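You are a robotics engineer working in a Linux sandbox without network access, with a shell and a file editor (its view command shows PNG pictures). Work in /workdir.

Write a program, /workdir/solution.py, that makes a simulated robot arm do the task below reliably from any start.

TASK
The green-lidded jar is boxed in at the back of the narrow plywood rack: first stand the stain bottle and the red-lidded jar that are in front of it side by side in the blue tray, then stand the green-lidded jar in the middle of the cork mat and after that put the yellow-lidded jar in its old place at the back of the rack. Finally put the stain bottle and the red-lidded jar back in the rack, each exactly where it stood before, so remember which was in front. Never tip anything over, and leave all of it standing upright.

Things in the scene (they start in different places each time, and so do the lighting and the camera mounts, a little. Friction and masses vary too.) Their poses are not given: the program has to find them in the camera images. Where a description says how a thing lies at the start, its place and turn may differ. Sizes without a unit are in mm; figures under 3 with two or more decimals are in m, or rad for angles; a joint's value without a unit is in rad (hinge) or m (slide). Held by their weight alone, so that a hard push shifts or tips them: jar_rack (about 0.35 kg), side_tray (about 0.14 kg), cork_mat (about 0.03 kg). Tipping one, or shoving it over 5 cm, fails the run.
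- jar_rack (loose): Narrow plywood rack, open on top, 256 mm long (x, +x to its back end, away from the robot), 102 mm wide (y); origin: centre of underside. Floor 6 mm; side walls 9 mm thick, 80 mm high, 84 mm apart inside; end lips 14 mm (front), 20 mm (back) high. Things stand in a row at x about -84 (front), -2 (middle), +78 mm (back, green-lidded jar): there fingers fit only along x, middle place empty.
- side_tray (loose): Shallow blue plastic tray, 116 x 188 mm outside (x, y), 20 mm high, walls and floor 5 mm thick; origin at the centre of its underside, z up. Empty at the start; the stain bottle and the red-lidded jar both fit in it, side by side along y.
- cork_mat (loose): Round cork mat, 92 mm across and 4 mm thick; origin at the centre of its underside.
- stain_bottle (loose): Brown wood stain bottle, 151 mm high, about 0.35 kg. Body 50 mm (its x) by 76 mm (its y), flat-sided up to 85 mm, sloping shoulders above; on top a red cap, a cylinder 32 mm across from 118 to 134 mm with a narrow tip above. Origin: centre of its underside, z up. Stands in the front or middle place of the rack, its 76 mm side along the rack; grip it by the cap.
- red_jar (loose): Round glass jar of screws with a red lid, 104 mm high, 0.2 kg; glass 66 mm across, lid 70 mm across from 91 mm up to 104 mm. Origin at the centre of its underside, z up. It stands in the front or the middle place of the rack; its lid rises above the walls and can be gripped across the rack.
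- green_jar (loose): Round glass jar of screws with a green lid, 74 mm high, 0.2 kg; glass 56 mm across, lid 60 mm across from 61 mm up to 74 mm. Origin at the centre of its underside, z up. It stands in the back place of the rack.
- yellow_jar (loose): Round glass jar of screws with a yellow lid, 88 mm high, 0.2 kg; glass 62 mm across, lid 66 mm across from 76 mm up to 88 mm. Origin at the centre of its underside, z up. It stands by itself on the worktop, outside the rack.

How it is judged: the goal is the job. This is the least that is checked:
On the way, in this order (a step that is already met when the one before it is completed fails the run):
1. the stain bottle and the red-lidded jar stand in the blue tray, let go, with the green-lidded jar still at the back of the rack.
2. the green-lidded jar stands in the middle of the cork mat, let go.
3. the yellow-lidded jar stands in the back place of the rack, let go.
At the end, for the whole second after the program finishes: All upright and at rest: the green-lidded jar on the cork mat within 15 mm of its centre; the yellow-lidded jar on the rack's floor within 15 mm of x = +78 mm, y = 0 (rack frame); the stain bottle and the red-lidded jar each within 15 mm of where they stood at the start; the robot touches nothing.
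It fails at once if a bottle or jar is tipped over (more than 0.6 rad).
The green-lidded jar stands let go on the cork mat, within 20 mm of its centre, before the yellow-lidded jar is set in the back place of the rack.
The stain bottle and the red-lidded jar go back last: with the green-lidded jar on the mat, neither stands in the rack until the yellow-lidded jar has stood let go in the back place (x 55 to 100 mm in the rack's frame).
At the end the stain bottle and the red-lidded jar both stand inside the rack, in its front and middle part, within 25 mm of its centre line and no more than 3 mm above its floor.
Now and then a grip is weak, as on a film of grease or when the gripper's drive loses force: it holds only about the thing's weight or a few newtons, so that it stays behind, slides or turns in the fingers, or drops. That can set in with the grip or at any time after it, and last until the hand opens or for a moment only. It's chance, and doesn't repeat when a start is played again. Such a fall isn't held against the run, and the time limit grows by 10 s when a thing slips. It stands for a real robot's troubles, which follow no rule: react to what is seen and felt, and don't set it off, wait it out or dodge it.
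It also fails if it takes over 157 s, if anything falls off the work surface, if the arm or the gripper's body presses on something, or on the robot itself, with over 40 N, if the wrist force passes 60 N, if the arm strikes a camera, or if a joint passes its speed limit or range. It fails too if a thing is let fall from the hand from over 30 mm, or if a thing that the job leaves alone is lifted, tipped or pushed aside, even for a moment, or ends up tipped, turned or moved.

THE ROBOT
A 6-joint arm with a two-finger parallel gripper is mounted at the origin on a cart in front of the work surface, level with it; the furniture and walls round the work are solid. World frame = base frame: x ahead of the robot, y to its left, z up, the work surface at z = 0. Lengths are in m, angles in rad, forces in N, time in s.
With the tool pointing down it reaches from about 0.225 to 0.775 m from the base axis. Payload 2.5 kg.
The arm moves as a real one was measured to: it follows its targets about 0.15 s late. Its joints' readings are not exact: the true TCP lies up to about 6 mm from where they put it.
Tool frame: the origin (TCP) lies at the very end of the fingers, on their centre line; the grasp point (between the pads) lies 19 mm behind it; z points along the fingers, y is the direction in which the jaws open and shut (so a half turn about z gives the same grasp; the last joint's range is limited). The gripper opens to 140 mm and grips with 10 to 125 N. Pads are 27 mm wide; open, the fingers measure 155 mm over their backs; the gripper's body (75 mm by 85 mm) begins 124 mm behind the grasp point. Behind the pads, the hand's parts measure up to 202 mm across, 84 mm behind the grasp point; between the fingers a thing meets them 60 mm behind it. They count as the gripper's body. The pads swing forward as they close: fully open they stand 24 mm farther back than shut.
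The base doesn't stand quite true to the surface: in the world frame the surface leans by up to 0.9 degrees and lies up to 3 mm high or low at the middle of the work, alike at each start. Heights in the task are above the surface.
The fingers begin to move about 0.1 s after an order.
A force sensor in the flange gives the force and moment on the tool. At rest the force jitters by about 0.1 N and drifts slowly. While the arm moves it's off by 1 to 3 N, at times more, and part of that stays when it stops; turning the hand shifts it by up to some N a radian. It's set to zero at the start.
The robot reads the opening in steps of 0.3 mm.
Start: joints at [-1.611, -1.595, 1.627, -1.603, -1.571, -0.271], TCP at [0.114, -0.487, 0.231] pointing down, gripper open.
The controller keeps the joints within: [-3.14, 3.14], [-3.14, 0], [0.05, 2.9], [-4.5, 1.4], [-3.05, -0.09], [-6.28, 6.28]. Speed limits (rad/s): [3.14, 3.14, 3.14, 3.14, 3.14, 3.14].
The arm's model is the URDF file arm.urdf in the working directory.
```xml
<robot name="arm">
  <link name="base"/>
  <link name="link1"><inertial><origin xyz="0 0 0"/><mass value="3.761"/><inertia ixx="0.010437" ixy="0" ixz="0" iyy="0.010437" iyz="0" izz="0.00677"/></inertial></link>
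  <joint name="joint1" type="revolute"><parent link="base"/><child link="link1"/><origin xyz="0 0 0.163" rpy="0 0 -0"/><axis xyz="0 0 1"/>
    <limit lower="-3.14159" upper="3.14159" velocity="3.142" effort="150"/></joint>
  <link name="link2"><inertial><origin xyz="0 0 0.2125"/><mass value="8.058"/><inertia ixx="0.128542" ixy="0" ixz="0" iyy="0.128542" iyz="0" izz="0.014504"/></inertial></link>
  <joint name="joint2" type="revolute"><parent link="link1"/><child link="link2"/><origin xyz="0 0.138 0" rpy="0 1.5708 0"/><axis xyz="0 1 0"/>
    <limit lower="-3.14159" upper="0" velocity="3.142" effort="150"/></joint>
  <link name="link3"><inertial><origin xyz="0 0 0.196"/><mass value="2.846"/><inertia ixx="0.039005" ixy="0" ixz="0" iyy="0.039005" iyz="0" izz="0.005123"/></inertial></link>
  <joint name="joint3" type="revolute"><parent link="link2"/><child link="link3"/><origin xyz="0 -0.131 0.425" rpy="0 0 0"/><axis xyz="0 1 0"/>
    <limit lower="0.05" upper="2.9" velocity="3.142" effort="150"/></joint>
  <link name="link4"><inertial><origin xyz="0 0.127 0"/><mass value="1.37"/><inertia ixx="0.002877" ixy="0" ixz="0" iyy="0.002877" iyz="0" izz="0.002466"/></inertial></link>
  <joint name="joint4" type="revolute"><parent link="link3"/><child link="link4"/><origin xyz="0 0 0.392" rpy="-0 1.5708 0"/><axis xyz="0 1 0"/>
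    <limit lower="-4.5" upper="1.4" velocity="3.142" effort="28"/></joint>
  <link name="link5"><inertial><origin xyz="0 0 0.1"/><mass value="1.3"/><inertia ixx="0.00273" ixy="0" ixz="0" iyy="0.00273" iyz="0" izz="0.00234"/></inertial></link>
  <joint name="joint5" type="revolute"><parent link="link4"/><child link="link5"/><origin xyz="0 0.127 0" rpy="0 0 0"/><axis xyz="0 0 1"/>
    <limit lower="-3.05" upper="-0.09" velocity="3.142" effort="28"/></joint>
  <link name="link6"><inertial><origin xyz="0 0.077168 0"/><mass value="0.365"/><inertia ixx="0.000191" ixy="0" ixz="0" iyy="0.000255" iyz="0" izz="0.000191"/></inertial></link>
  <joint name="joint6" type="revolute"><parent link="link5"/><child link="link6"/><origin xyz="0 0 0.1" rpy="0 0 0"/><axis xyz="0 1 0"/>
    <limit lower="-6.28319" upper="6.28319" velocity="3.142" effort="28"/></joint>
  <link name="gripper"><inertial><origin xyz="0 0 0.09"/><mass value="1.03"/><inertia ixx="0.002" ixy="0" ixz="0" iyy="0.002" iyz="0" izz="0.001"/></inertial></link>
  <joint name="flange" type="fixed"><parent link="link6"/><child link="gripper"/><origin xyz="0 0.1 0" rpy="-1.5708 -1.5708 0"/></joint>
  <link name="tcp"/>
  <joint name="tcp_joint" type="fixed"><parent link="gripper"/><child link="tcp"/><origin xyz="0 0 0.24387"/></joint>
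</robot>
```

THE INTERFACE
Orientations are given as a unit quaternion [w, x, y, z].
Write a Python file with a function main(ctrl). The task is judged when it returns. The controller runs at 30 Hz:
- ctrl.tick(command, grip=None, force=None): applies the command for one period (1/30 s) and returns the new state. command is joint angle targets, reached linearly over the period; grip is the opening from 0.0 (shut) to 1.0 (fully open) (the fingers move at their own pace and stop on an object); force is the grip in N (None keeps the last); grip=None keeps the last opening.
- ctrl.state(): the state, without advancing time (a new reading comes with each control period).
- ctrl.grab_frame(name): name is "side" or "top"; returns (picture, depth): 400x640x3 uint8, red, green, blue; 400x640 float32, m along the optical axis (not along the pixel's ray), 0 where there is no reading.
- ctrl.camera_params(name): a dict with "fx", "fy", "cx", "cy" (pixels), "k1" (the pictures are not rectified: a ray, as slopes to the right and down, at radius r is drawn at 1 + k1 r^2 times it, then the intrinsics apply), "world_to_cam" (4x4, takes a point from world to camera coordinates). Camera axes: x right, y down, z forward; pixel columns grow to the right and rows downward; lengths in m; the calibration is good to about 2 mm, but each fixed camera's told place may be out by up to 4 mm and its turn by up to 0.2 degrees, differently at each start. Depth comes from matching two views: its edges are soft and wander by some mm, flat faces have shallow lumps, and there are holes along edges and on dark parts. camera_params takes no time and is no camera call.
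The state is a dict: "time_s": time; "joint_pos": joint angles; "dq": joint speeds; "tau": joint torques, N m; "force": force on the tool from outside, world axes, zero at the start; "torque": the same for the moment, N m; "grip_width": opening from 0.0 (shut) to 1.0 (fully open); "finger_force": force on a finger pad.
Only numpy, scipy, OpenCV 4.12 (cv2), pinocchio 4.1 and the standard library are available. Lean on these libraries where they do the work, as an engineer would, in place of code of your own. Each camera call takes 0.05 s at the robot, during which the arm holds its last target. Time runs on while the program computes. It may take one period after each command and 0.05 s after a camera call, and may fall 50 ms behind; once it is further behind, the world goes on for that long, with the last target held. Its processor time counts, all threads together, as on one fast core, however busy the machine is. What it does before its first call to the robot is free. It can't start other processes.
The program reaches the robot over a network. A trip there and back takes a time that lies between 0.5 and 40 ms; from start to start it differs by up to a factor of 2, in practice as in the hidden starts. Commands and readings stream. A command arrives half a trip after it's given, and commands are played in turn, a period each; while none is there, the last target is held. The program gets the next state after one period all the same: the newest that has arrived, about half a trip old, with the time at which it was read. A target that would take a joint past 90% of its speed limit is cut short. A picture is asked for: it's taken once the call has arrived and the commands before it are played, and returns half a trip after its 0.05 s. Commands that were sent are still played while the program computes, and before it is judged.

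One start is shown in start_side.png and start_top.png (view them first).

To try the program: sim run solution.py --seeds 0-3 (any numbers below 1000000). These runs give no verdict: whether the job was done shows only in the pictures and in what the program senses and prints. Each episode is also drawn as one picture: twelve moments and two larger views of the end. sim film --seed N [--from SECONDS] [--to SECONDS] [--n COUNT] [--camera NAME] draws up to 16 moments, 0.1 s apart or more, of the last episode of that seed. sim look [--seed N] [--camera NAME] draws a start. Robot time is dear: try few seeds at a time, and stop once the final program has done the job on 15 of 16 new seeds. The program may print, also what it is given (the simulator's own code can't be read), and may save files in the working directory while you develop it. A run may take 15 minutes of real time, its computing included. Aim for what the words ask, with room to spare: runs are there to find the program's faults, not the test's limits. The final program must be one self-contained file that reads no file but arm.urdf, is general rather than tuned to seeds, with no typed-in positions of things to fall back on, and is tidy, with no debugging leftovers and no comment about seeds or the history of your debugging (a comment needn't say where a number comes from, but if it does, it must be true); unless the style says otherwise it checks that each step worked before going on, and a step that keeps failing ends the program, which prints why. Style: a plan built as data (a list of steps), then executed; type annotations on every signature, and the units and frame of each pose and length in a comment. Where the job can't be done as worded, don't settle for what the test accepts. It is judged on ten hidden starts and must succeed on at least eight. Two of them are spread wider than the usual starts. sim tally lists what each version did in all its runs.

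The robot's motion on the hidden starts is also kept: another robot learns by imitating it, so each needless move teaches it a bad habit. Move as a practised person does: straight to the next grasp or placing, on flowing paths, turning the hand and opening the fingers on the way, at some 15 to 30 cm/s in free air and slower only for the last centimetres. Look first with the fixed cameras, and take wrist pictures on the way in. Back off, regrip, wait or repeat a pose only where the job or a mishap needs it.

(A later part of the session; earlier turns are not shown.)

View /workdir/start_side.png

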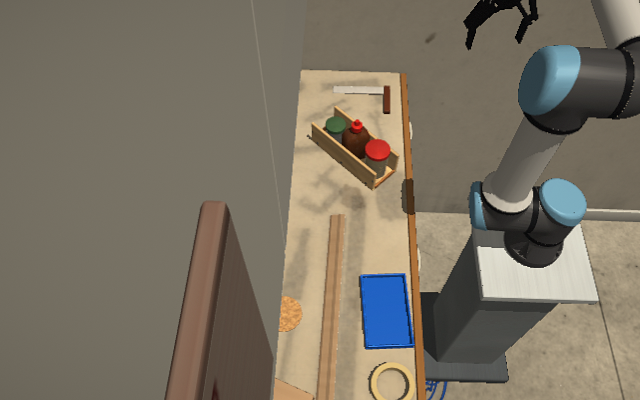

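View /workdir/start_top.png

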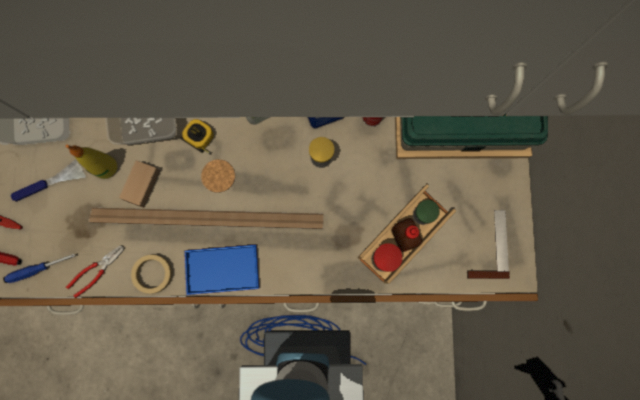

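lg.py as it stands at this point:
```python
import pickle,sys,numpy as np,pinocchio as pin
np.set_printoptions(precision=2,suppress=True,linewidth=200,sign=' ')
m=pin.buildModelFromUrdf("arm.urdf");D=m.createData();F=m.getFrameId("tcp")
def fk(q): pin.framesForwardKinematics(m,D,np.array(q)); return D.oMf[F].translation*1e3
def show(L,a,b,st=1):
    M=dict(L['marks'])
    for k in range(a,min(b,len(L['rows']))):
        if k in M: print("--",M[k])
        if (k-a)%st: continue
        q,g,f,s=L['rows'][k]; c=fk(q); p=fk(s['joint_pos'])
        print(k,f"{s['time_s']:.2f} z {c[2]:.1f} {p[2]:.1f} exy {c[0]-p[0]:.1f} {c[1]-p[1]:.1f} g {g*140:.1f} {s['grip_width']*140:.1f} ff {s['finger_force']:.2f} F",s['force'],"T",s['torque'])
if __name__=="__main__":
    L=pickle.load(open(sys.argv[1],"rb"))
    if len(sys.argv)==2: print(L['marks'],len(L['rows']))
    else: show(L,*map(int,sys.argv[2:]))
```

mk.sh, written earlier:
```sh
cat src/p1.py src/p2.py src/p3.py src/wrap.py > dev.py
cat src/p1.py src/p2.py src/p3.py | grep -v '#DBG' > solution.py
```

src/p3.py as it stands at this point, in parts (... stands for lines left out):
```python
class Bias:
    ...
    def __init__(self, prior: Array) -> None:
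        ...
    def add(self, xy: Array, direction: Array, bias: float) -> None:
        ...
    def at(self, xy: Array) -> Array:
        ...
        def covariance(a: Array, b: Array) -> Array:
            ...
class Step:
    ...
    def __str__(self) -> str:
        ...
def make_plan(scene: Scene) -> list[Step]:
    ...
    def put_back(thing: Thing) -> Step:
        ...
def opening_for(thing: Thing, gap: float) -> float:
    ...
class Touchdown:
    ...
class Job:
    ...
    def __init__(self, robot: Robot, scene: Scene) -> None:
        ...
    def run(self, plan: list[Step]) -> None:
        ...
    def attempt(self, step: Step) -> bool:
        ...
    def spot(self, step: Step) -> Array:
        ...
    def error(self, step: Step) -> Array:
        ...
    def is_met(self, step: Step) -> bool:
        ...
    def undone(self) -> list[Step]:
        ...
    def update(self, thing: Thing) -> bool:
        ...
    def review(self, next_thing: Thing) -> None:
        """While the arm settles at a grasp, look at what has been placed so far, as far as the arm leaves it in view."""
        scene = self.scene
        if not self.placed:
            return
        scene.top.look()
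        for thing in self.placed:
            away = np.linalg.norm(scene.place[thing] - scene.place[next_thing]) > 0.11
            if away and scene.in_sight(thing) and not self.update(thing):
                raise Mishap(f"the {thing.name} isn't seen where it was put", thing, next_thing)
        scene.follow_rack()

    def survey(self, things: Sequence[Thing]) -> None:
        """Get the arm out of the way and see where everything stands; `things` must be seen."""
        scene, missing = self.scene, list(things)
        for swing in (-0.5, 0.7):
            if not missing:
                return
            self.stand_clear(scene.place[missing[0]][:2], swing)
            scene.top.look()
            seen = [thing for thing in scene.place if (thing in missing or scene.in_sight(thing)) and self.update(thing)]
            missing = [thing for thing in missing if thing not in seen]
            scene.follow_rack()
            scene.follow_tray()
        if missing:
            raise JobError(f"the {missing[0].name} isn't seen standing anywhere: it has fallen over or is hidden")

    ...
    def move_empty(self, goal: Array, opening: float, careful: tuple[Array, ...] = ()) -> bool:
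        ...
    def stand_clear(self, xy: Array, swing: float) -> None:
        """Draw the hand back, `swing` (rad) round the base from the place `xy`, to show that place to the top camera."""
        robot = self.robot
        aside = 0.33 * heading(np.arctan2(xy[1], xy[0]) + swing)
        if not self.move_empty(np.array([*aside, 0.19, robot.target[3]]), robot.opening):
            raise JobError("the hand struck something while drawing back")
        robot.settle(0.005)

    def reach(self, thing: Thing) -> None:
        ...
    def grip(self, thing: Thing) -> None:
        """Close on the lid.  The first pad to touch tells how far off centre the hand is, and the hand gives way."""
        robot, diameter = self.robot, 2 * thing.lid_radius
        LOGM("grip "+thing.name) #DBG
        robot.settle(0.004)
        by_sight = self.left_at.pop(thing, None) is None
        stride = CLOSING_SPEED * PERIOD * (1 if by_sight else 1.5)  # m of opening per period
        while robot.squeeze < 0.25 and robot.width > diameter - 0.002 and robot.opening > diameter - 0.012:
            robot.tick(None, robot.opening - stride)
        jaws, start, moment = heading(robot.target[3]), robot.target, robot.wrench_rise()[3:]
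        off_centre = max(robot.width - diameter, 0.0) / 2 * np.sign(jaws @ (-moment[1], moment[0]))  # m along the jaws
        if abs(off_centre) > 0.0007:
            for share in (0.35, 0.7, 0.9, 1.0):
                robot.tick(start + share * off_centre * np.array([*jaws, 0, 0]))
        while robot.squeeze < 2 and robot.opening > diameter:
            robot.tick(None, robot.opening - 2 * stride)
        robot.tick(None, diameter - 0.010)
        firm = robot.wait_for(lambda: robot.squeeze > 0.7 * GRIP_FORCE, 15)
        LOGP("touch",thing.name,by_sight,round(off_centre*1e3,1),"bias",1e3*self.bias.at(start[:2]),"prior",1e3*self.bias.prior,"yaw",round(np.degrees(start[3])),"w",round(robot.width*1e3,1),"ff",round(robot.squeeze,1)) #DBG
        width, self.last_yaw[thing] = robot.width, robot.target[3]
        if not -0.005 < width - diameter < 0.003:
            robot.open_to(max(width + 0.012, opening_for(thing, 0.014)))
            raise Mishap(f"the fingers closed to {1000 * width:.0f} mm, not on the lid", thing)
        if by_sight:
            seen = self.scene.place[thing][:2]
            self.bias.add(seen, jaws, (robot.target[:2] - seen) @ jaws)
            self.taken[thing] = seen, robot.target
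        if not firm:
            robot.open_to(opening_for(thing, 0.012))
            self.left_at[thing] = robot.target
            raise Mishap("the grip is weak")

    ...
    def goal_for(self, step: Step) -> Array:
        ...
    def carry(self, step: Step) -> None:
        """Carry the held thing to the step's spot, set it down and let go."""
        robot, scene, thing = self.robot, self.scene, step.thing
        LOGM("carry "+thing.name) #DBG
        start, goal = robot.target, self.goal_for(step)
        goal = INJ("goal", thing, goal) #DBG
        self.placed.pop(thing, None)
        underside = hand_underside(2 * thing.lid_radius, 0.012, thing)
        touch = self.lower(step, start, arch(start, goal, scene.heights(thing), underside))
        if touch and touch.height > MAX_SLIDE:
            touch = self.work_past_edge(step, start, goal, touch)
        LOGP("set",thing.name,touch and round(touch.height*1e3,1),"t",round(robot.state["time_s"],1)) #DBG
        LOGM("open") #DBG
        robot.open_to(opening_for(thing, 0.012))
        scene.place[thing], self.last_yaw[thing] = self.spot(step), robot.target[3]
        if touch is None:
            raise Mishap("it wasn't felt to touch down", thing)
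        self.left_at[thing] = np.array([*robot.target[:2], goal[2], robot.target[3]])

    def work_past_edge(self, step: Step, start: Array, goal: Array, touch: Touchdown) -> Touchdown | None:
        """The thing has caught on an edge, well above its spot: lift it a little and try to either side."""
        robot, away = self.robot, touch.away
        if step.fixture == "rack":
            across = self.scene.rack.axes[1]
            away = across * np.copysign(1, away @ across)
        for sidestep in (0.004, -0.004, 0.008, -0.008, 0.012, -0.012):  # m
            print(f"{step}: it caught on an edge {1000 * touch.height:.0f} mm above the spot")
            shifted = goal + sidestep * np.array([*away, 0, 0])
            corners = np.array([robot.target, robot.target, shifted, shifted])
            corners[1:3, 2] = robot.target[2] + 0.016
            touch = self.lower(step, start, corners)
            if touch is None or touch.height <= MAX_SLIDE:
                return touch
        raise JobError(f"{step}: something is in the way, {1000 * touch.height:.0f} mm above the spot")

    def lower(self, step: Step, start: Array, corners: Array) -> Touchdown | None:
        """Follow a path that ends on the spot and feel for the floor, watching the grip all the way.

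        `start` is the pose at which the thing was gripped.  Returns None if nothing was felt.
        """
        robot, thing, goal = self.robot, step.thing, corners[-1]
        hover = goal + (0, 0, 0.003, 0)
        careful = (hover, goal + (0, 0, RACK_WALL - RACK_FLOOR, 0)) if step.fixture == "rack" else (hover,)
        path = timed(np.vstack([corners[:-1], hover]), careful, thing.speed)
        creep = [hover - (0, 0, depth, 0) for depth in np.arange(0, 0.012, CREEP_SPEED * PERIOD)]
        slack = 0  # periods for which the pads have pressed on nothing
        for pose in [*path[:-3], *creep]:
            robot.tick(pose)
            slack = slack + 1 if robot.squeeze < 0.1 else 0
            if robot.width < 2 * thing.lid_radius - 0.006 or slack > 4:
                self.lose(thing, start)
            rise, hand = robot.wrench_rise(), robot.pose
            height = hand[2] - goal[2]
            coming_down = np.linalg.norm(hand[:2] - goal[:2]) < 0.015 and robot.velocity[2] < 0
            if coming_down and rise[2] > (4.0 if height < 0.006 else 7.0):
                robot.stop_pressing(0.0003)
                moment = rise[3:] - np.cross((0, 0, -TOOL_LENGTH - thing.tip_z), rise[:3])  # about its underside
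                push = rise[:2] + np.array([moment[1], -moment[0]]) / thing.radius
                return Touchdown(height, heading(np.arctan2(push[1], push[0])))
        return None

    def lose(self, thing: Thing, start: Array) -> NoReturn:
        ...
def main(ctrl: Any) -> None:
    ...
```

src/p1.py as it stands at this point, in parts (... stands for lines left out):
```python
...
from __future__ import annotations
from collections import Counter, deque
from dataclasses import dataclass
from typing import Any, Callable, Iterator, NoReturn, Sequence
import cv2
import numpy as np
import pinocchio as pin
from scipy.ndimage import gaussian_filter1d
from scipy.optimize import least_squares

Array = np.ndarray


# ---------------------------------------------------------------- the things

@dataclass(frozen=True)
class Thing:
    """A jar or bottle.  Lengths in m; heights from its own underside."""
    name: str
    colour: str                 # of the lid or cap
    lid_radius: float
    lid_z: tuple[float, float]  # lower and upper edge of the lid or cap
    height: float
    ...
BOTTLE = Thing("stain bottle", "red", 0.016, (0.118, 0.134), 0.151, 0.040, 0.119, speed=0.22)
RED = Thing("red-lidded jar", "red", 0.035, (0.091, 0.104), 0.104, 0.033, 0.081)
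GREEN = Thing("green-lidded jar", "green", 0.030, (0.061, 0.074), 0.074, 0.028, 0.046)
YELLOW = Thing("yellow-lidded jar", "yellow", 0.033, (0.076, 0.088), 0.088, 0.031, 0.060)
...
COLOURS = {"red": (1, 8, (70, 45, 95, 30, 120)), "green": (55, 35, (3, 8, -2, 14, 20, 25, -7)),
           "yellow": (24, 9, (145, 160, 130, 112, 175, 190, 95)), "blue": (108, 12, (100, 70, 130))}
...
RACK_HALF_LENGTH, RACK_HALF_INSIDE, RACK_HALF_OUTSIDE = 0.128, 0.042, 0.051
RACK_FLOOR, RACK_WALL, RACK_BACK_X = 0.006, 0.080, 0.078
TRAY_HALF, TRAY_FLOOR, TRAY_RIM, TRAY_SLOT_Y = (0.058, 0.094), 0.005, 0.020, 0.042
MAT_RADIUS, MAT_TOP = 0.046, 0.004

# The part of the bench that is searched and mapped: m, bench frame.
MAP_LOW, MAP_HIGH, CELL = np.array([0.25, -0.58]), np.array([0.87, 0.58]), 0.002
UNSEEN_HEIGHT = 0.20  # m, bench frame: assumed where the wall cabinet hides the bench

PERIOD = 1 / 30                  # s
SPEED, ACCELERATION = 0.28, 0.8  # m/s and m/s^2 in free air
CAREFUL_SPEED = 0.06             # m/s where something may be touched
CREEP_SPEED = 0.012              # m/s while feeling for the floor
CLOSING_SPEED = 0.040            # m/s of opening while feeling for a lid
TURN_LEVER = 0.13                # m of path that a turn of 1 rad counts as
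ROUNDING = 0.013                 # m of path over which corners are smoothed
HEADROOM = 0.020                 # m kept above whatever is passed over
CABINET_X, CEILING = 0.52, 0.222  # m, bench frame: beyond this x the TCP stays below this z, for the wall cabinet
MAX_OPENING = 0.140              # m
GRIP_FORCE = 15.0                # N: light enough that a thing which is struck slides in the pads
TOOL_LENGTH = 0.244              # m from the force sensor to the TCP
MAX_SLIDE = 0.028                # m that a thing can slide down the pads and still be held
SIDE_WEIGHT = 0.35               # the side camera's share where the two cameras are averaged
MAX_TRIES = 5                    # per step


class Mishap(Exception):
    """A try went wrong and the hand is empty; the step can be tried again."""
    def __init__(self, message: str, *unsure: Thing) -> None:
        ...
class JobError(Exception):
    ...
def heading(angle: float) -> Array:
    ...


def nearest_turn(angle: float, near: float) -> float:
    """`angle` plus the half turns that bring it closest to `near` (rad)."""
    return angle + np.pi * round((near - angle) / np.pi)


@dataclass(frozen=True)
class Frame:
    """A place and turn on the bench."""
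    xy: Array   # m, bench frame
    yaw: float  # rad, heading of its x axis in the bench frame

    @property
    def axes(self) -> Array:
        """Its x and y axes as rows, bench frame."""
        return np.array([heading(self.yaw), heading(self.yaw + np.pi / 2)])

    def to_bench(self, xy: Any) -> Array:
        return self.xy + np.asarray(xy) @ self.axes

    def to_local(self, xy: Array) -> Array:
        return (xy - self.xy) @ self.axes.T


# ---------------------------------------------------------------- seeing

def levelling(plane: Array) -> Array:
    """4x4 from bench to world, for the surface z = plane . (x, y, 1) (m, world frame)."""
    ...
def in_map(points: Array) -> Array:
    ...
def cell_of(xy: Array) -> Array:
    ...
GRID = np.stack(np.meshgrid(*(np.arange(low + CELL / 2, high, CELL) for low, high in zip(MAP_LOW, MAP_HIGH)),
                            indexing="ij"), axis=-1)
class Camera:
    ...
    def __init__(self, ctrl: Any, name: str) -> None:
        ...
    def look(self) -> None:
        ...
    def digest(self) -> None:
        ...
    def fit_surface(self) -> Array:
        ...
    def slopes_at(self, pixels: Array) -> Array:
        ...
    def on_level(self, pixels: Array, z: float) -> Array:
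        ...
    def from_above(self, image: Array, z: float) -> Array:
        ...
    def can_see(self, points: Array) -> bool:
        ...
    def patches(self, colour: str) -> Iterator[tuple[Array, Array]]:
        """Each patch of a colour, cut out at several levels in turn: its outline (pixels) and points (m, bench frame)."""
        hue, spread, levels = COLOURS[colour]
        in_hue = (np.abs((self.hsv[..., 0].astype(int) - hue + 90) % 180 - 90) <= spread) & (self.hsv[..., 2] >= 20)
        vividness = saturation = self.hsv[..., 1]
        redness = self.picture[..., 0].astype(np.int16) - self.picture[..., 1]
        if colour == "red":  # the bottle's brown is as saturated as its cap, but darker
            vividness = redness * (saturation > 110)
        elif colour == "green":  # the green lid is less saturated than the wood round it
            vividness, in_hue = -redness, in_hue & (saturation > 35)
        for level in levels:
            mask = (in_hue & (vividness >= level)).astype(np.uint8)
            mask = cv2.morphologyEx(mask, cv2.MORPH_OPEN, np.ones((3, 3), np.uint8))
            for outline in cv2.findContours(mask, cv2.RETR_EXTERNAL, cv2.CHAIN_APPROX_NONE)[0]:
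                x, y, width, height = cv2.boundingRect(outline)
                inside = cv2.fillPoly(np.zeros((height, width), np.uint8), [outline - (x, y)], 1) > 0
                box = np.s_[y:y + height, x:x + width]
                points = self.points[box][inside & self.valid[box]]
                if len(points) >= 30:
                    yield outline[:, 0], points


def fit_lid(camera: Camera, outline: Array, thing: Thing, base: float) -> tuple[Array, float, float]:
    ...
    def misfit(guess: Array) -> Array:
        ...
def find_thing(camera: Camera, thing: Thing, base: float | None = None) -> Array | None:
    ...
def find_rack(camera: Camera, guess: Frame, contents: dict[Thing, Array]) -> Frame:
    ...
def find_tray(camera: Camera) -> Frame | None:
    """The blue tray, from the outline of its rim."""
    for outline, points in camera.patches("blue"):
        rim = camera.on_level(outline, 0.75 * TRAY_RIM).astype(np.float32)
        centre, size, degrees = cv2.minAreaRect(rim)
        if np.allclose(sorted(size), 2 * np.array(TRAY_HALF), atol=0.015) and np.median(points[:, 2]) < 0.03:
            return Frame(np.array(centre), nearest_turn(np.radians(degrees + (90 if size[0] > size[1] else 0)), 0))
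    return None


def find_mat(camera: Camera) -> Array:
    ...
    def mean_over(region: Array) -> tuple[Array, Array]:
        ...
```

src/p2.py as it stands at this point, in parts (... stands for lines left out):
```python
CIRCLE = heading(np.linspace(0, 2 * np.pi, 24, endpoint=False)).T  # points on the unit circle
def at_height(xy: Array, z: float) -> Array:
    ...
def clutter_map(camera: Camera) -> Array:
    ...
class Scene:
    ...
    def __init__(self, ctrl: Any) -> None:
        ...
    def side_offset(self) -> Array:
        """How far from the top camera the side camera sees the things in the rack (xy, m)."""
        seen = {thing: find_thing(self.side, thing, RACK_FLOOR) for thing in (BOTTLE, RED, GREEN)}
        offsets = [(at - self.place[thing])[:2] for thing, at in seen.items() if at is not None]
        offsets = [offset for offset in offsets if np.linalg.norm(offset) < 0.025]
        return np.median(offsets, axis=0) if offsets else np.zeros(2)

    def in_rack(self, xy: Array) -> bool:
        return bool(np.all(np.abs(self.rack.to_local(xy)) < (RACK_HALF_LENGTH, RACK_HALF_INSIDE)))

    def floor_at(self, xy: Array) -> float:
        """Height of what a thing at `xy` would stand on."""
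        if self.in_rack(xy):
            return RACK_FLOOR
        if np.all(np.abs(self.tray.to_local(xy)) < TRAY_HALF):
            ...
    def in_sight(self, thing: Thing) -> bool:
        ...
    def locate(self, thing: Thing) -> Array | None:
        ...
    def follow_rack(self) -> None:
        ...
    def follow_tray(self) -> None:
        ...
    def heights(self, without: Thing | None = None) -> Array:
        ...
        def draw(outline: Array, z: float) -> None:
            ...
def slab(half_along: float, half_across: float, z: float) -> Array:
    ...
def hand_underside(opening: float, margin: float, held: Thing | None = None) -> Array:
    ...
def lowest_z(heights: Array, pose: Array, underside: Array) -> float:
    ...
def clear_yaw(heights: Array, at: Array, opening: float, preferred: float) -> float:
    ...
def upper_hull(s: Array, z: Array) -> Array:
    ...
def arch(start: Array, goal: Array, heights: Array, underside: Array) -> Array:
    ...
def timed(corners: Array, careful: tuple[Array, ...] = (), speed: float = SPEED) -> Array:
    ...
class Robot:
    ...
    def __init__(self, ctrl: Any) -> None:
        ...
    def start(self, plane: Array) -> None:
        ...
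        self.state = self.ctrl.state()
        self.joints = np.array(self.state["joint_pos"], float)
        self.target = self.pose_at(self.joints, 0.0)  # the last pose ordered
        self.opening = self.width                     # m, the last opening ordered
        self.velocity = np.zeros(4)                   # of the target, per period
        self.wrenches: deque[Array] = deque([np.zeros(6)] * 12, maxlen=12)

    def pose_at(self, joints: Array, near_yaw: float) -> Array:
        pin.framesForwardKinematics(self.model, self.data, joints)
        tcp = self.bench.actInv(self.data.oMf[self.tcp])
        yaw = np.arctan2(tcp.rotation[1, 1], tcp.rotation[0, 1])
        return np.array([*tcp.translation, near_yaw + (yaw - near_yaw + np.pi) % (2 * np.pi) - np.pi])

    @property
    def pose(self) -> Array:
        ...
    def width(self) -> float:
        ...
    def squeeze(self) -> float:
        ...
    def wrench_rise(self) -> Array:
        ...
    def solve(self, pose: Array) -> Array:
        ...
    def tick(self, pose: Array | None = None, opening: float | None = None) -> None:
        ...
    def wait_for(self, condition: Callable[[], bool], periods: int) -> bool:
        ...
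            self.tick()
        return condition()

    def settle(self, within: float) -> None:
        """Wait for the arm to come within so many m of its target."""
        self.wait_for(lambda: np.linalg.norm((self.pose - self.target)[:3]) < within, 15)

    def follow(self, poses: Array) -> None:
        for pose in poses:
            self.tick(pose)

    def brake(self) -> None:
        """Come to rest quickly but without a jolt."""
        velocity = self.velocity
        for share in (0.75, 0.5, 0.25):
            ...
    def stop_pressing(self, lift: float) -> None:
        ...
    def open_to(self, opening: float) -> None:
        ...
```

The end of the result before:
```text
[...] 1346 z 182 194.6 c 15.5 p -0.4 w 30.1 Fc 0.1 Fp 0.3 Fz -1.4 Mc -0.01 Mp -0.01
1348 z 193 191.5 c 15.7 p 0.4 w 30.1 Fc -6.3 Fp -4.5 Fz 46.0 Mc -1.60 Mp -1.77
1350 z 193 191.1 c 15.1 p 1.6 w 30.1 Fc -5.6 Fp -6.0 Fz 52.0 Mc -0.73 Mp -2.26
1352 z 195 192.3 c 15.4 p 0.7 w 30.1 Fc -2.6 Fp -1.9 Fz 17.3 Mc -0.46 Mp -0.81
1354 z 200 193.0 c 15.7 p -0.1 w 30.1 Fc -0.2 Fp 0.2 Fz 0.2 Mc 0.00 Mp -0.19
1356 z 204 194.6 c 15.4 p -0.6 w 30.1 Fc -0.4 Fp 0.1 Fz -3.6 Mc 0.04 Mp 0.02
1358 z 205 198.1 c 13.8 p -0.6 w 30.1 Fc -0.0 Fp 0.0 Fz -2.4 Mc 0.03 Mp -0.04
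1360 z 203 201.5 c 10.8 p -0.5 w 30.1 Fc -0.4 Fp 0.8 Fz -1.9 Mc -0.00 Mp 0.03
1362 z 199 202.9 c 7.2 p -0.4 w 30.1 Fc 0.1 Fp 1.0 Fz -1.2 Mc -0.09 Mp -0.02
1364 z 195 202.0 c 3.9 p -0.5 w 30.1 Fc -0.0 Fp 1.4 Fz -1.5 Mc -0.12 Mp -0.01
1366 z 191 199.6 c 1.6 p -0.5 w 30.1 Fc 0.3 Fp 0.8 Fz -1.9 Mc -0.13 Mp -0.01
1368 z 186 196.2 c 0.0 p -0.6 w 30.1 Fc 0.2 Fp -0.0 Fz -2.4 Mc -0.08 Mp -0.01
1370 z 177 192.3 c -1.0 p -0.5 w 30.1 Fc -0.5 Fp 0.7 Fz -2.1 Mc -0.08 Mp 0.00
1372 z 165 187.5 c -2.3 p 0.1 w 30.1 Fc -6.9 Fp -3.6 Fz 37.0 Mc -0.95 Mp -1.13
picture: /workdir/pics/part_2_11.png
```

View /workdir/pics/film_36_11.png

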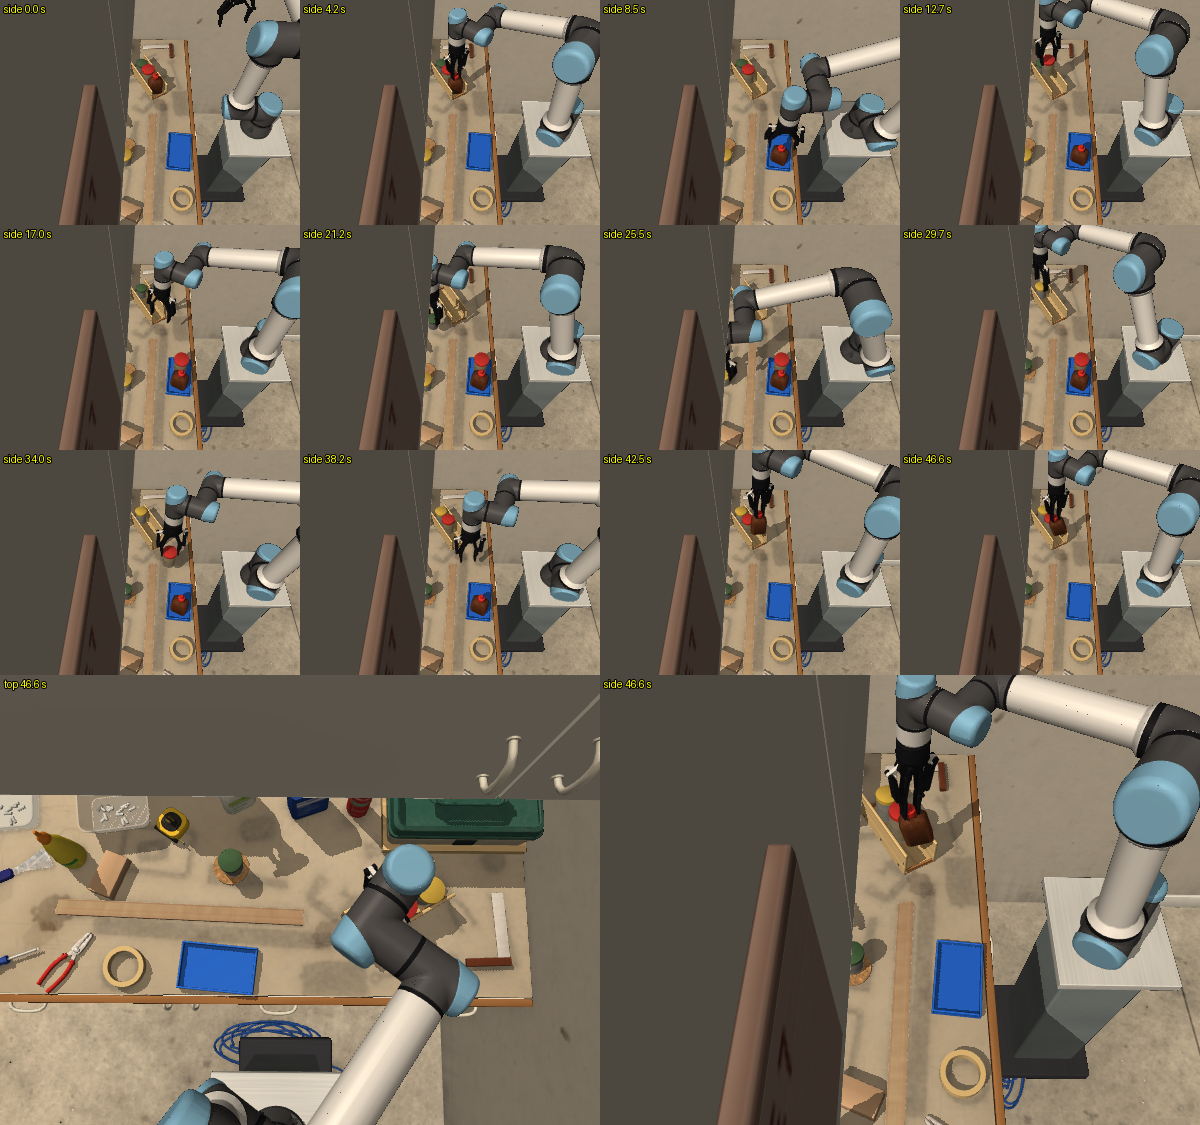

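```bash
cd /workdir; python3 - <<'E'
s=open('src/p3.py').read()
a=s.index("    def work_past_edge"); b=s.index("    def lower(")
s=s[:a]+'''    def work_past_edge(self, step: Step, start: Array, goal: Array, touch: Touchdown) -> Touchdown | None:
        """The thing has caught on an edge, well above its spot: lift it a little and try again, away from the edge."""
        robot, across = self.robot, self.scene.rack.axes[1]
        for _ in range(MAX_TRIES):
            print(f"{step}: it caught on an edge {1000 * touch.height:.0f} mm above the spot")
            away = across * np.copysign(1, touch.away @ across) if step.fixture == "rack" else touch.away
            goal = goal + 0.003 * np.array([*away, 0, 0])
            corners = np.array([robot.target, robot.target, goal, goal])
            corners[1:3, 2] = robot.target[2] + 0.014
            touch = self.lower(step, start, corners, 0.03)
            if touch is None or touch.height <= MAX_SLIDE:
                return touch
        raise JobError(f"{step}: something is in the way, {1000 * touch.height:.0f} mm above the spot")

'''+s[b:]
s=s.replace("corners: Array) -> Touchdown | None:\n        \"\"\"Follow a path that ends on the spot and feel","corners: Array, speed: float) -> Touchdown | None:\n        \"\"\"Follow a path at `speed` (m/s) to the spot and feel")
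s=s.replace("careful, thing.speed)","careful, speed)").replace("scene.heights(thing), underside))\n        if touch","scene.heights(thing), underside), thing.speed)\n        if touch")
s=s.replace('''        careful = (hover, goal + (0, 0, RACK_WALL - RACK_FLOOR, 0)) if step.fixture == "rack" else (hover,)''','''        careful = (hover, hover + (0, 0, RACK_WALL - RACK_FLOOR - 0.003, 0)) if step.fixture == "rack" else (hover,)'''.replace("hover + (0, 0, RACK_WALL - RACK_FLOOR - 0.003, 0)","goal + (0, 0, RACK_WALL - RACK_FLOOR, 0)"))
s=s.replace('''            seen = [thing for thing in scene.place if (thing in missing or scene.in_sight(thing)) and self.update(thing)]
            missing = [thing for thing in missing if thing not in seen]
''','''            for thing in scene.place:
                if (thing in missing or scene.in_sight(thing)) and self.update(thing):
                    missing = [other for other in missing if other is not thing]
''')
s=s.replace('"""While the arm settles at a grasp, look at what has been placed so far, as far as the arm leaves it in view."""','"""While the arm settles at a grasp, look at those placed things that it leaves in view."""')
s=s.replace('''`swing` (rad) round the base from the place `xy`, to show that place to the top camera."""''','''`swing` (rad) round the base from the place `xy`, so that the camera sees it."""''')
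open('src/p3.py','w').write(s)
s=open('src/p1.py').read()
s=s.replace("CAREFUL_SPEED = 0.06 ","CAREFUL_SPEED = 0.05 ").replace("Each patch of a colour, cut out at several levels in turn: its outline (pixels) and points (m, bench frame).","Each patch of a colour, at each level in turn: its outline (pixels) and points (m, bench frame).")
s=s.replace("CABINET_X, CEILING = 0.52, 0.222  # m, bench frame: beyond this x the TCP stays below this z, for the wall cabinet","CABINET_X = 0.52                 # m, bench frame: with the TCP beyond it the wrist nears the wall cabinet\nCEILING = 0.222                  # m, bench frame: the highest the TCP goes there")
s=s.replace('''    def to_bench(self, xy: Any) -> Array:
''','''    def to_bench(self, xy: Any) -> Array:
        """Points (m) from this frame to the bench frame."""
''').replace('''    def to_local(self, xy: Array) -> Array:
''','''    def to_local(self, xy: Array) -> Array:
        """Points (m) from the bench frame to this frame."""
''')
open('src/p1.py','w').write(s)
s=open('src/p2.py').read()
s=s.replace('''near_yaw: float) -> Array:
''','''near_yaw: float) -> Array:
        """The hand pose for joint angles (rad), its yaw within a half turn of `near_yaw`."""
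''').replace('''    def in_rack(self, xy: Array) -> bool:
''','''    def in_rack(self, xy: Array) -> bool:
        """Whether a place lies between the rack's walls."""
''').replace('''    def follow(self, poses: Array) -> None:
''','''    def follow(self, poses: Array) -> None:
        """Order the hand poses, one per period."""
''')
open('src/p2.py','w').write(s)
E
sh mk.sh; (cat dev.py src/inj.py; echo 'FAULTS={("sta",2):("jaw",.007),("red",2):("jaw",-.016)}') > injA.py;  sim run injA.py --seeds 11 | grep -v "\. seen"; (cat dev.py src/inj.py; echo 'FAULTS={("sta",2):("jaw",-.007),("yel",1):("pad",-.02)}') > injA.py;  sim run injA.py --seeds 3 | grep -v "\. seen"
```

```text
seed 11: ran (56.44 s, 0.64 s of it while the program computed)
  peaks (forces smoothed over 0.04 s; joint_speed as a share of its limit): {'wrist_N': 21.19, 'joint_speed': 0.31}
  printed:
      . front stain bottle rack [ 552.3 -291.5] -60 Y [649.5 199.8] mat [651. 125.]
      . touch stain bottle True -3.0 bias [4.2 0.7] prior [4.2 0.7] yaw -150 w 30.1 ff 15.2
      . set stain bottle -0.7 t 8.2
      . touch red-lidded jar True -1.5 bias [6.6 2.1] prior [4.2 0.7] yaw -150 w 69.2 ff 13.2
      . set red-lidded jar -0.7 t 15.6
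      . touch green-lidded jar True 0.0 bias [7.5 2.6] prior [4.2 0.7] yaw -240 w 59.1 ff 15.0
      . set green-lidded jar -0.3 t 23.1
      . touch yellow-lidded jar True 0.0 bias [5.9 1.6] prior [4.2 0.7] yaw -210 w 65.0 ff 15.6
      . set yellow-lidded jar 0.5 t 29.9
      . touch red-lidded jar False 0.0 bias [5.9 1.7] prior [4.2 0.7] yaw -185 w 68.9 ff 14.8
    INJECT ('red', 2) jaw -0.016
    red-lidded jar to the rack: it caught on an edge 74 mm above the spot
    red-lidded jar to the rack: it caught on an edge 74 mm above the spot
    red-lidded jar to the rack: it caught on an edge 72 mm above the spot
      . set red-lidded jar 1.4 t 40.8
    the rack has moved by 6 mm
      . touch stain bottle False -0.0 bias [5.7 1.6] prior [4.2 0.7] yaw -185 w 29.9 ff 15.3
    INJECT ('sta', 2) jaw 0.007
    stain bottle to the rack: it caught on an edge 73 mm above the spot
    stain bottle to the rack: it caught on an edge 73 mm above the spot
    stain bottle to the rack: it caught on an edge 71 mm above the spot
    stain bottle to the rack: it caught on an edge 70 mm above the spot
      . set stain bottle 1.3 t 52.8
    done: everything was seen standing in its place
    log logs/9400665.pkl
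seed 11 drawn, picture: /workdir/pics/film_37_11.png
1 run
seed 3: ran (33.59 s, 0.64 s of it while the program computed)
  peaks (forces smoothed over 0.04 s; joint_speed as a share of its limit): {'wrist_N': 15.64, 'joint_speed': 0.36}
  printed:
      . front stain bottle rack [ 544.7 -313.4] -50 Y [705.3 -95.6] mat [641. 287.]
      . touch stain bottle True -3.0 bias [-0.2  2.2] prior [-0.2  2.2] yaw -140 w 29.6 ff 16.7
      . set stain bottle 0.7 t 7.9
      . touch red-lidded jar True -1.5 bias [1.9 3.9] prior [-0.2  2.2] yaw -140 w 69.2 ff 12.4
      . set red-lidded jar 0.6 t 15.5
      . touch green-lidded jar True 0.0 bias [2.7 4.6] prior [-0.2  2.2] yaw -230 w 59.1 ff 15.0
      . set green-lidded jar 1.7 t 23.3
      . touch yellow-lidded jar True 0.2 bias [2.1 4.1] prior [-0.2  2.2] yaw -230 w 65.0 ff 15.2
    INJECT ('yel', 1) pad -0.02
    yellow-lidded jar to the rack: it caught on an edge 73 mm above the spot
    yellow-lidded jar to the rack: it caught on an edge 71 mm above the spot
    yellow-lidded jar to the rack: it caught on an edge 71 mm above the spot
    yellow-lidded jar to the rack: it caught on an edge 71 mm above the spot
    yellow-lidded jar to the rack: it caught on an edge 70 mm above the spot
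    stopped: yellow-lidded jar to the rack: something is in the way, 69 mm above the spot
    log logs/9965485.pkl
seed 3 drawn, picture: /workdir/pics/film_38_3.png
1 run
```

```bash
cd /workdir; cat > t6.py <<'E'
from lg import *
for f,name,n,ang in (("9965485","carry yellow-lidded jar",0,40),("9400665","carry red-lidded jar",1,30),("9400665","carry stain bottle",1,30)):
    L=pickle.load(open(f"logs/{f}.pkl","rb")); R=L['rows']; print(name)
    a=[m for m in L['marks'] if m[1]==name][n][0]; b=([m[0] for m in L['marks'] if m[0]>a]+[len(R)])[0]
    c=np.array([np.cos(np.radians(ang)),np.sin(np.radians(ang))]); p=np.array([-c[1],c[0]]); o=None
    W=np.array([np.r_[r[3]['force'],r[3]['torque']] for r in R]); last=0
    for k in range(a+40,b):
        w=W[k]-np.median(W[k-11:k-1],0)
        if w[2]>7 and k>last+10:
            last=k
            for j in range(k,min(k+4,len(R))):
                w=W[j]-np.median(W[k-11:k-1],0); P=fk(R[j][3]['joint_pos']); o=P if o is None else o
                print(j,f"z {P[2]:.1f} c {(P-o)[:2]@c:.1f} Fc {w[:2]@c:.1f} Fp {w[:2]@p:.1f} Fz {w[2]:.1f} Mc {np.array([-w[4],w[3]])@c:.2f} Mp {np.array([-w[4],w[3]])@p:.2f}")
E
python3 t6.py
```

```text
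carry yellow-lidded jar
835 z 144.7 c 0.0 Fc -4.9 Fp 4.8 Fz 15.9 Mc -1.23 Mp 1.69
836 z 143.9 c -0.2 Fc -2.5 Fp 3.2 Fz 16.8 Mc -0.83 Mp 1.23
837 z 142.6 c -0.3 Fc -2.1 Fp 1.3 Fz 10.5 Mc -0.51 Mp 0.46
838 z 141.8 c -0.2 Fc -0.2 Fp -1.3 Fz 2.5 Mc 0.23 Mp -0.43
857 z 142.9 c -3.1 Fc -2.6 Fp 2.7 Fz 11.7 Mc -0.92 Mp 0.91
858 z 142.4 c -3.2 Fc -3.0 Fp 3.7 Fz 14.9 Mc -1.08 Mp 1.35
859 z 141.9 c -3.3 Fc -2.7 Fp 3.6 Fz 12.3 Mc -0.78 Mp 1.29
860 z 141.6 c -3.2 Fc -0.6 Fp 0.6 Fz 7.6 Mc -0.28 Mp 0.23
876 z 143.0 c -0.9 Fc -3.3 Fp 2.4 Fz 10.5 Mc -0.95 Mp 0.87
877 z 142.6 c -1.0 Fc -3.9 Fp 3.9 Fz 14.9 Mc -1.12 Mp 1.38
878 z 142.3 c -1.0 Fc -4.2 Fp 4.1 Fz 15.3 Mc -1.03 Mp 1.53
879 z 142.1 c -0.9 Fc -2.0 Fp 2.1 Fz 9.4 Mc -0.35 Mp 0.75
895 z 142.7 c -2.9 Fc -2.8 Fp 2.6 Fz 10.4 Mc -0.94 Mp 0.82
896 z 142.3 c -3.1 Fc -3.5 Fp 3.5 Fz 14.1 Mc -1.11 Mp 1.26
897 z 141.9 c -3.3 Fc -4.0 Fp 3.9 Fz 14.8 Mc -1.00 Mp 1.38
898 z 141.8 c -3.2 Fc -1.8 Fp 2.3 Fz 10.1 Mc -0.39 Mp 0.71
916 z 142.0 c -6.0 Fc -3.1 Fp 2.5 Fz 11.5 Mc -1.00 Mp 0.91
917 z 141.5 c -6.2 Fc -3.7 Fp 3.0 Fz 13.9 Mc -1.01 Mp 1.24
918 z 140.9 c -6.2 Fc -2.9 Fp 2.5 Fz 11.5 Mc -0.68 Mp 0.90
919 z 140.6 c -6.2 Fc -1.5 Fp 0.2 Fz 6.9 Mc -0.28 Mp 0.12
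937 z 141.0 c -9.0 Fc -3.5 Fp 1.9 Fz 9.8 Mc -0.96 Mp 0.76
938 z 140.5 c -9.2 Fc -3.4 Fp 3.1 Fz 11.6 Mc -0.96 Mp 1.07
carry red-lidded jar
1056 z 160.8 c 0.0 Fc -1.6 Fp 2.1 Fz 8.1 Mc -0.80 Mp 0.52
1057 z 159.8 c -0.2 Fc -5.0 Fp 2.5 Fz 20.1 Mc -1.74 Mp 0.51
1058 z 159.0 c -0.2 Fc -4.4 Fp 1.9 Fz 19.1 Mc -1.50 Mp 0.31
1059 z 158.6 c -0.2 Fc -2.0 Fp 1.1 Fz 8.2 Mc -0.79 Mp 0.18
1076 z 160.6 c 2.4 Fc -3.7 Fp 1.3 Fz 10.8 Mc -1.07 Mp 0.29
1077 z 160.3 c 2.4 Fc -4.4 Fp 1.8 Fz 16.2 Mc -1.48 Mp 0.39
1078 z 159.9 c 2.4 Fc -5.3 Fp 1.2 Fz 17.5 Mc -1.56 Mp 0.33
1079 z 159.8 c 2.4 Fc -3.4 Fp 1.0 Fz 11.8 Mc -1.21 Mp 0.21
1097 z 158.9 c 0.2 Fc -3.0 Fp 0.4 Fz 13.6 Mc -1.06 Mp 0.20
1098 z 158.6 c 0.1 Fc -4.2 Fp 0.8 Fz 18.0 Mc -1.42 Mp 0.24
1099 z 158.2 c 0.0 Fc -4.9 Fp 0.7 Fz 18.1 Mc -1.50 Mp 0.19
1100 z 158.0 c -0.0 Fc -4.2 Fp 0.0 Fz 12.0 Mc -1.20 Mp 0.15
1192 z 88.4 c -3.1 Fc -1.7 Fp 1.6 Fz 9.2 Mc -0.41 Mp 0.66
1193 z 88.3 c -3.0 Fc -1.9 Fp 2.3 Fz 13.1 Mc -0.65 Mp 0.92
1194 z 88.3 c -3.0 Fc -2.1 Fp 3.2 Fz 16.1 Mc -0.84 Mp 1.11
1195 z 88.4 c -3.0 Fc -1.3 Fp 1.7 Fz 10.5 Mc -0.44 Mp 0.71
carry stain bottle
1393 z 198.0 c 0.0 Fc 3.8 Fp 1.7 Fz 17.0 Mc 1.08 Mp 0.41
1394 z 197.1 c 0.5 Fc 6.7 Fp 1.7 Fz 23.7 Mc 1.87 Mp 0.43
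1395 z 196.3 c 1.0 Fc 9.0 Fp 1.4 Fz 26.5 Mc 2.73 Mp 0.39
1396 z 196.1 c 1.1 Fc 4.9 Fp 1.6 Fz 17.6 Mc 1.24 Mp 0.37
1413 z 197.3 c 2.4 Fc 1.7 Fp 0.4 Fz 8.8 Mc 0.57 Mp 0.16
1414 z 196.8 c 2.7 Fc 2.2 Fp 0.8 Fz 14.9 Mc 0.80 Mp 0.23
1415 z 196.4 c 3.0 Fc 2.9 Fp 0.6 Fz 19.5 Mc 1.08 Mp 0.28
1416 z 196.5 c 3.1 Fc 2.0 Fp 0.5 Fz 15.6 Mc 0.66 Mp 0.23
1435 z 195.7 c 5.7 Fc 2.3 Fp 0.9 Fz 12.4 Mc 0.71 Mp 0.20
1436 z 195.2 c 6.0 Fc 3.4 Fp 1.1 Fz 17.6 Mc 1.00 Mp 0.25
1437 z 194.8 c 6.3 Fc 5.8 Fp 0.9 Fz 19.0 Mc 1.67 Mp 0.22
1438 z 194.8 c 6.5 Fc 5.0 Fp 1.1 Fz 16.9 Mc 1.35 Mp 0.25
1456 z 194.4 c 8.4 Fc 1.7 Fp 0.6 Fz 7.9 Mc 0.59 Mp 0.09
1457 z 193.9 c 8.8 Fc 2.7 Fp -0.3 Fz 13.8 Mc 0.87 Mp 0.11
1458 z 193.5 c 9.1 Fc 4.3 Fp 0.4 Fz 17.8 Mc 1.19 Mp 0.12
1459 z 193.5 c 9.2 Fc 2.9 Fp 0.3 Fz 14.3 Mc 0.74 Mp 0.12
1549 z 125.8 c 11.4 Fc -2.1 Fp -0.2 Fz 8.1 Mc -0.52 Mp 0.06
1550 z 125.7 c 11.4 Fc -2.6 Fp -0.6 Fz 11.3 Mc -0.74 Mp 0.07
1551 z 125.6 c 11.4 Fc -3.0 Fp -0.4 Fz 14.3 Mc -0.92 Mp 0.10
1552 z 125.7 c 11.4 Fc -2.0 Fp -0.5 Fz 10.6 Mc -0.63 Mp 0.05
```

```bash
cd /workdir; python3 - <<'E'
s=open('src/p3.py').read()
a=s.index("                moment = rise[3:] - np.cross"); b=s.index("        return None\n\n    def lose")
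s=s[:a]+"                return Touchdown(height, sideways_push(rise))\n"+s[b:]
s=s.replace("jaws, start, moment = heading(robot.target[3]), robot.target, robot.wrench_rise()[3:]","jaws, start, push = heading(robot.target[3]), robot.target, sideways_push(robot.wrench_rise())")
s=s.replace("np.sign(jaws @ (-moment[1], moment[0]))","np.sign(jaws @ push)")
s=s.replace('''@dataclass(frozen=True)
class Touchdown''','''def sideways_push(wrench: Array) -> Array:
    """Which way the fingers are pushed (unit xy vector), from the moment, which is less noisy than the force."""
    return heading(np.arctan2(wrench[3], -wrench[4]))


@dataclass(frozen=True)
class Touchdown''')
open('src/p3.py','w').write(s)
s=open('src/p1.py').read()
s=s.replace("TOOL_LENGTH = 0.244              # m from the force sensor to the TCP\n","")
open('src/p1.py','w').write(s)
E
sh mk.sh; (cat dev.py src/inj.py; echo 'FAULTS={("sta",2):("jaw",-.007),("yel",1):("pad",.02),("red",2):("jaw",.014)}') > injA.py;  sim run injA.py --seeds 3 | grep -v "\. seen"
```

```text
seed 3: ran (33.62 s, 0.44 s of it while the program computed)
  peaks (forces smoothed over 0.04 s; joint_speed as a share of its limit): {'wrist_N': 15.63, 'joint_speed': 0.36}
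  printed:
      . front stain bottle rack [ 544.7 -313.4] -50 Y [705.3 -95.6] mat [641. 287.]
      . touch stain bottle True -3.0 bias [-0.2  2.2] prior [-0.2  2.2] yaw -140 w 29.6 ff 16.7
      . set stain bottle 0.7 t 7.7
      . touch red-lidded jar True -1.5 bias [1.9 3.9] prior [-0.2  2.2] yaw -140 w 69.2 ff 12.4
      . set red-lidded jar 0.6 t 15.3
      . touch green-lidded jar True 0.0 bias [2.7 4.6] prior [-0.2  2.2] yaw -230 w 59.1 ff 15.0
      . set green-lidded jar 1.5 t 23.1
      . touch yellow-lidded jar True 0.2 bias [2.1 4.1] prior [-0.2  2.2] yaw -230 w 65.0 ff 15.2
    INJECT ('yel', 1) pad 0.02
    yellow-lidded jar to the rack: it caught on an edge 72 mm above the spot
    yellow-lidded jar to the rack: it caught on an edge 70 mm above the spot
    yellow-lidded jar to the rack: it caught on an edge 70 mm above the spot
    yellow-lidded jar to the rack: it caught on an edge 69 mm above the spot
    yellow-lidded jar to the rack: it caught on an edge 68 mm above the spot
    stopped: yellow-lidded jar to the rack: something is in the way, 67 mm above the spot
    log logs/754395.pkl
seed 3 drawn, picture: /workdir/pics/film_39_3.png
1 run
```

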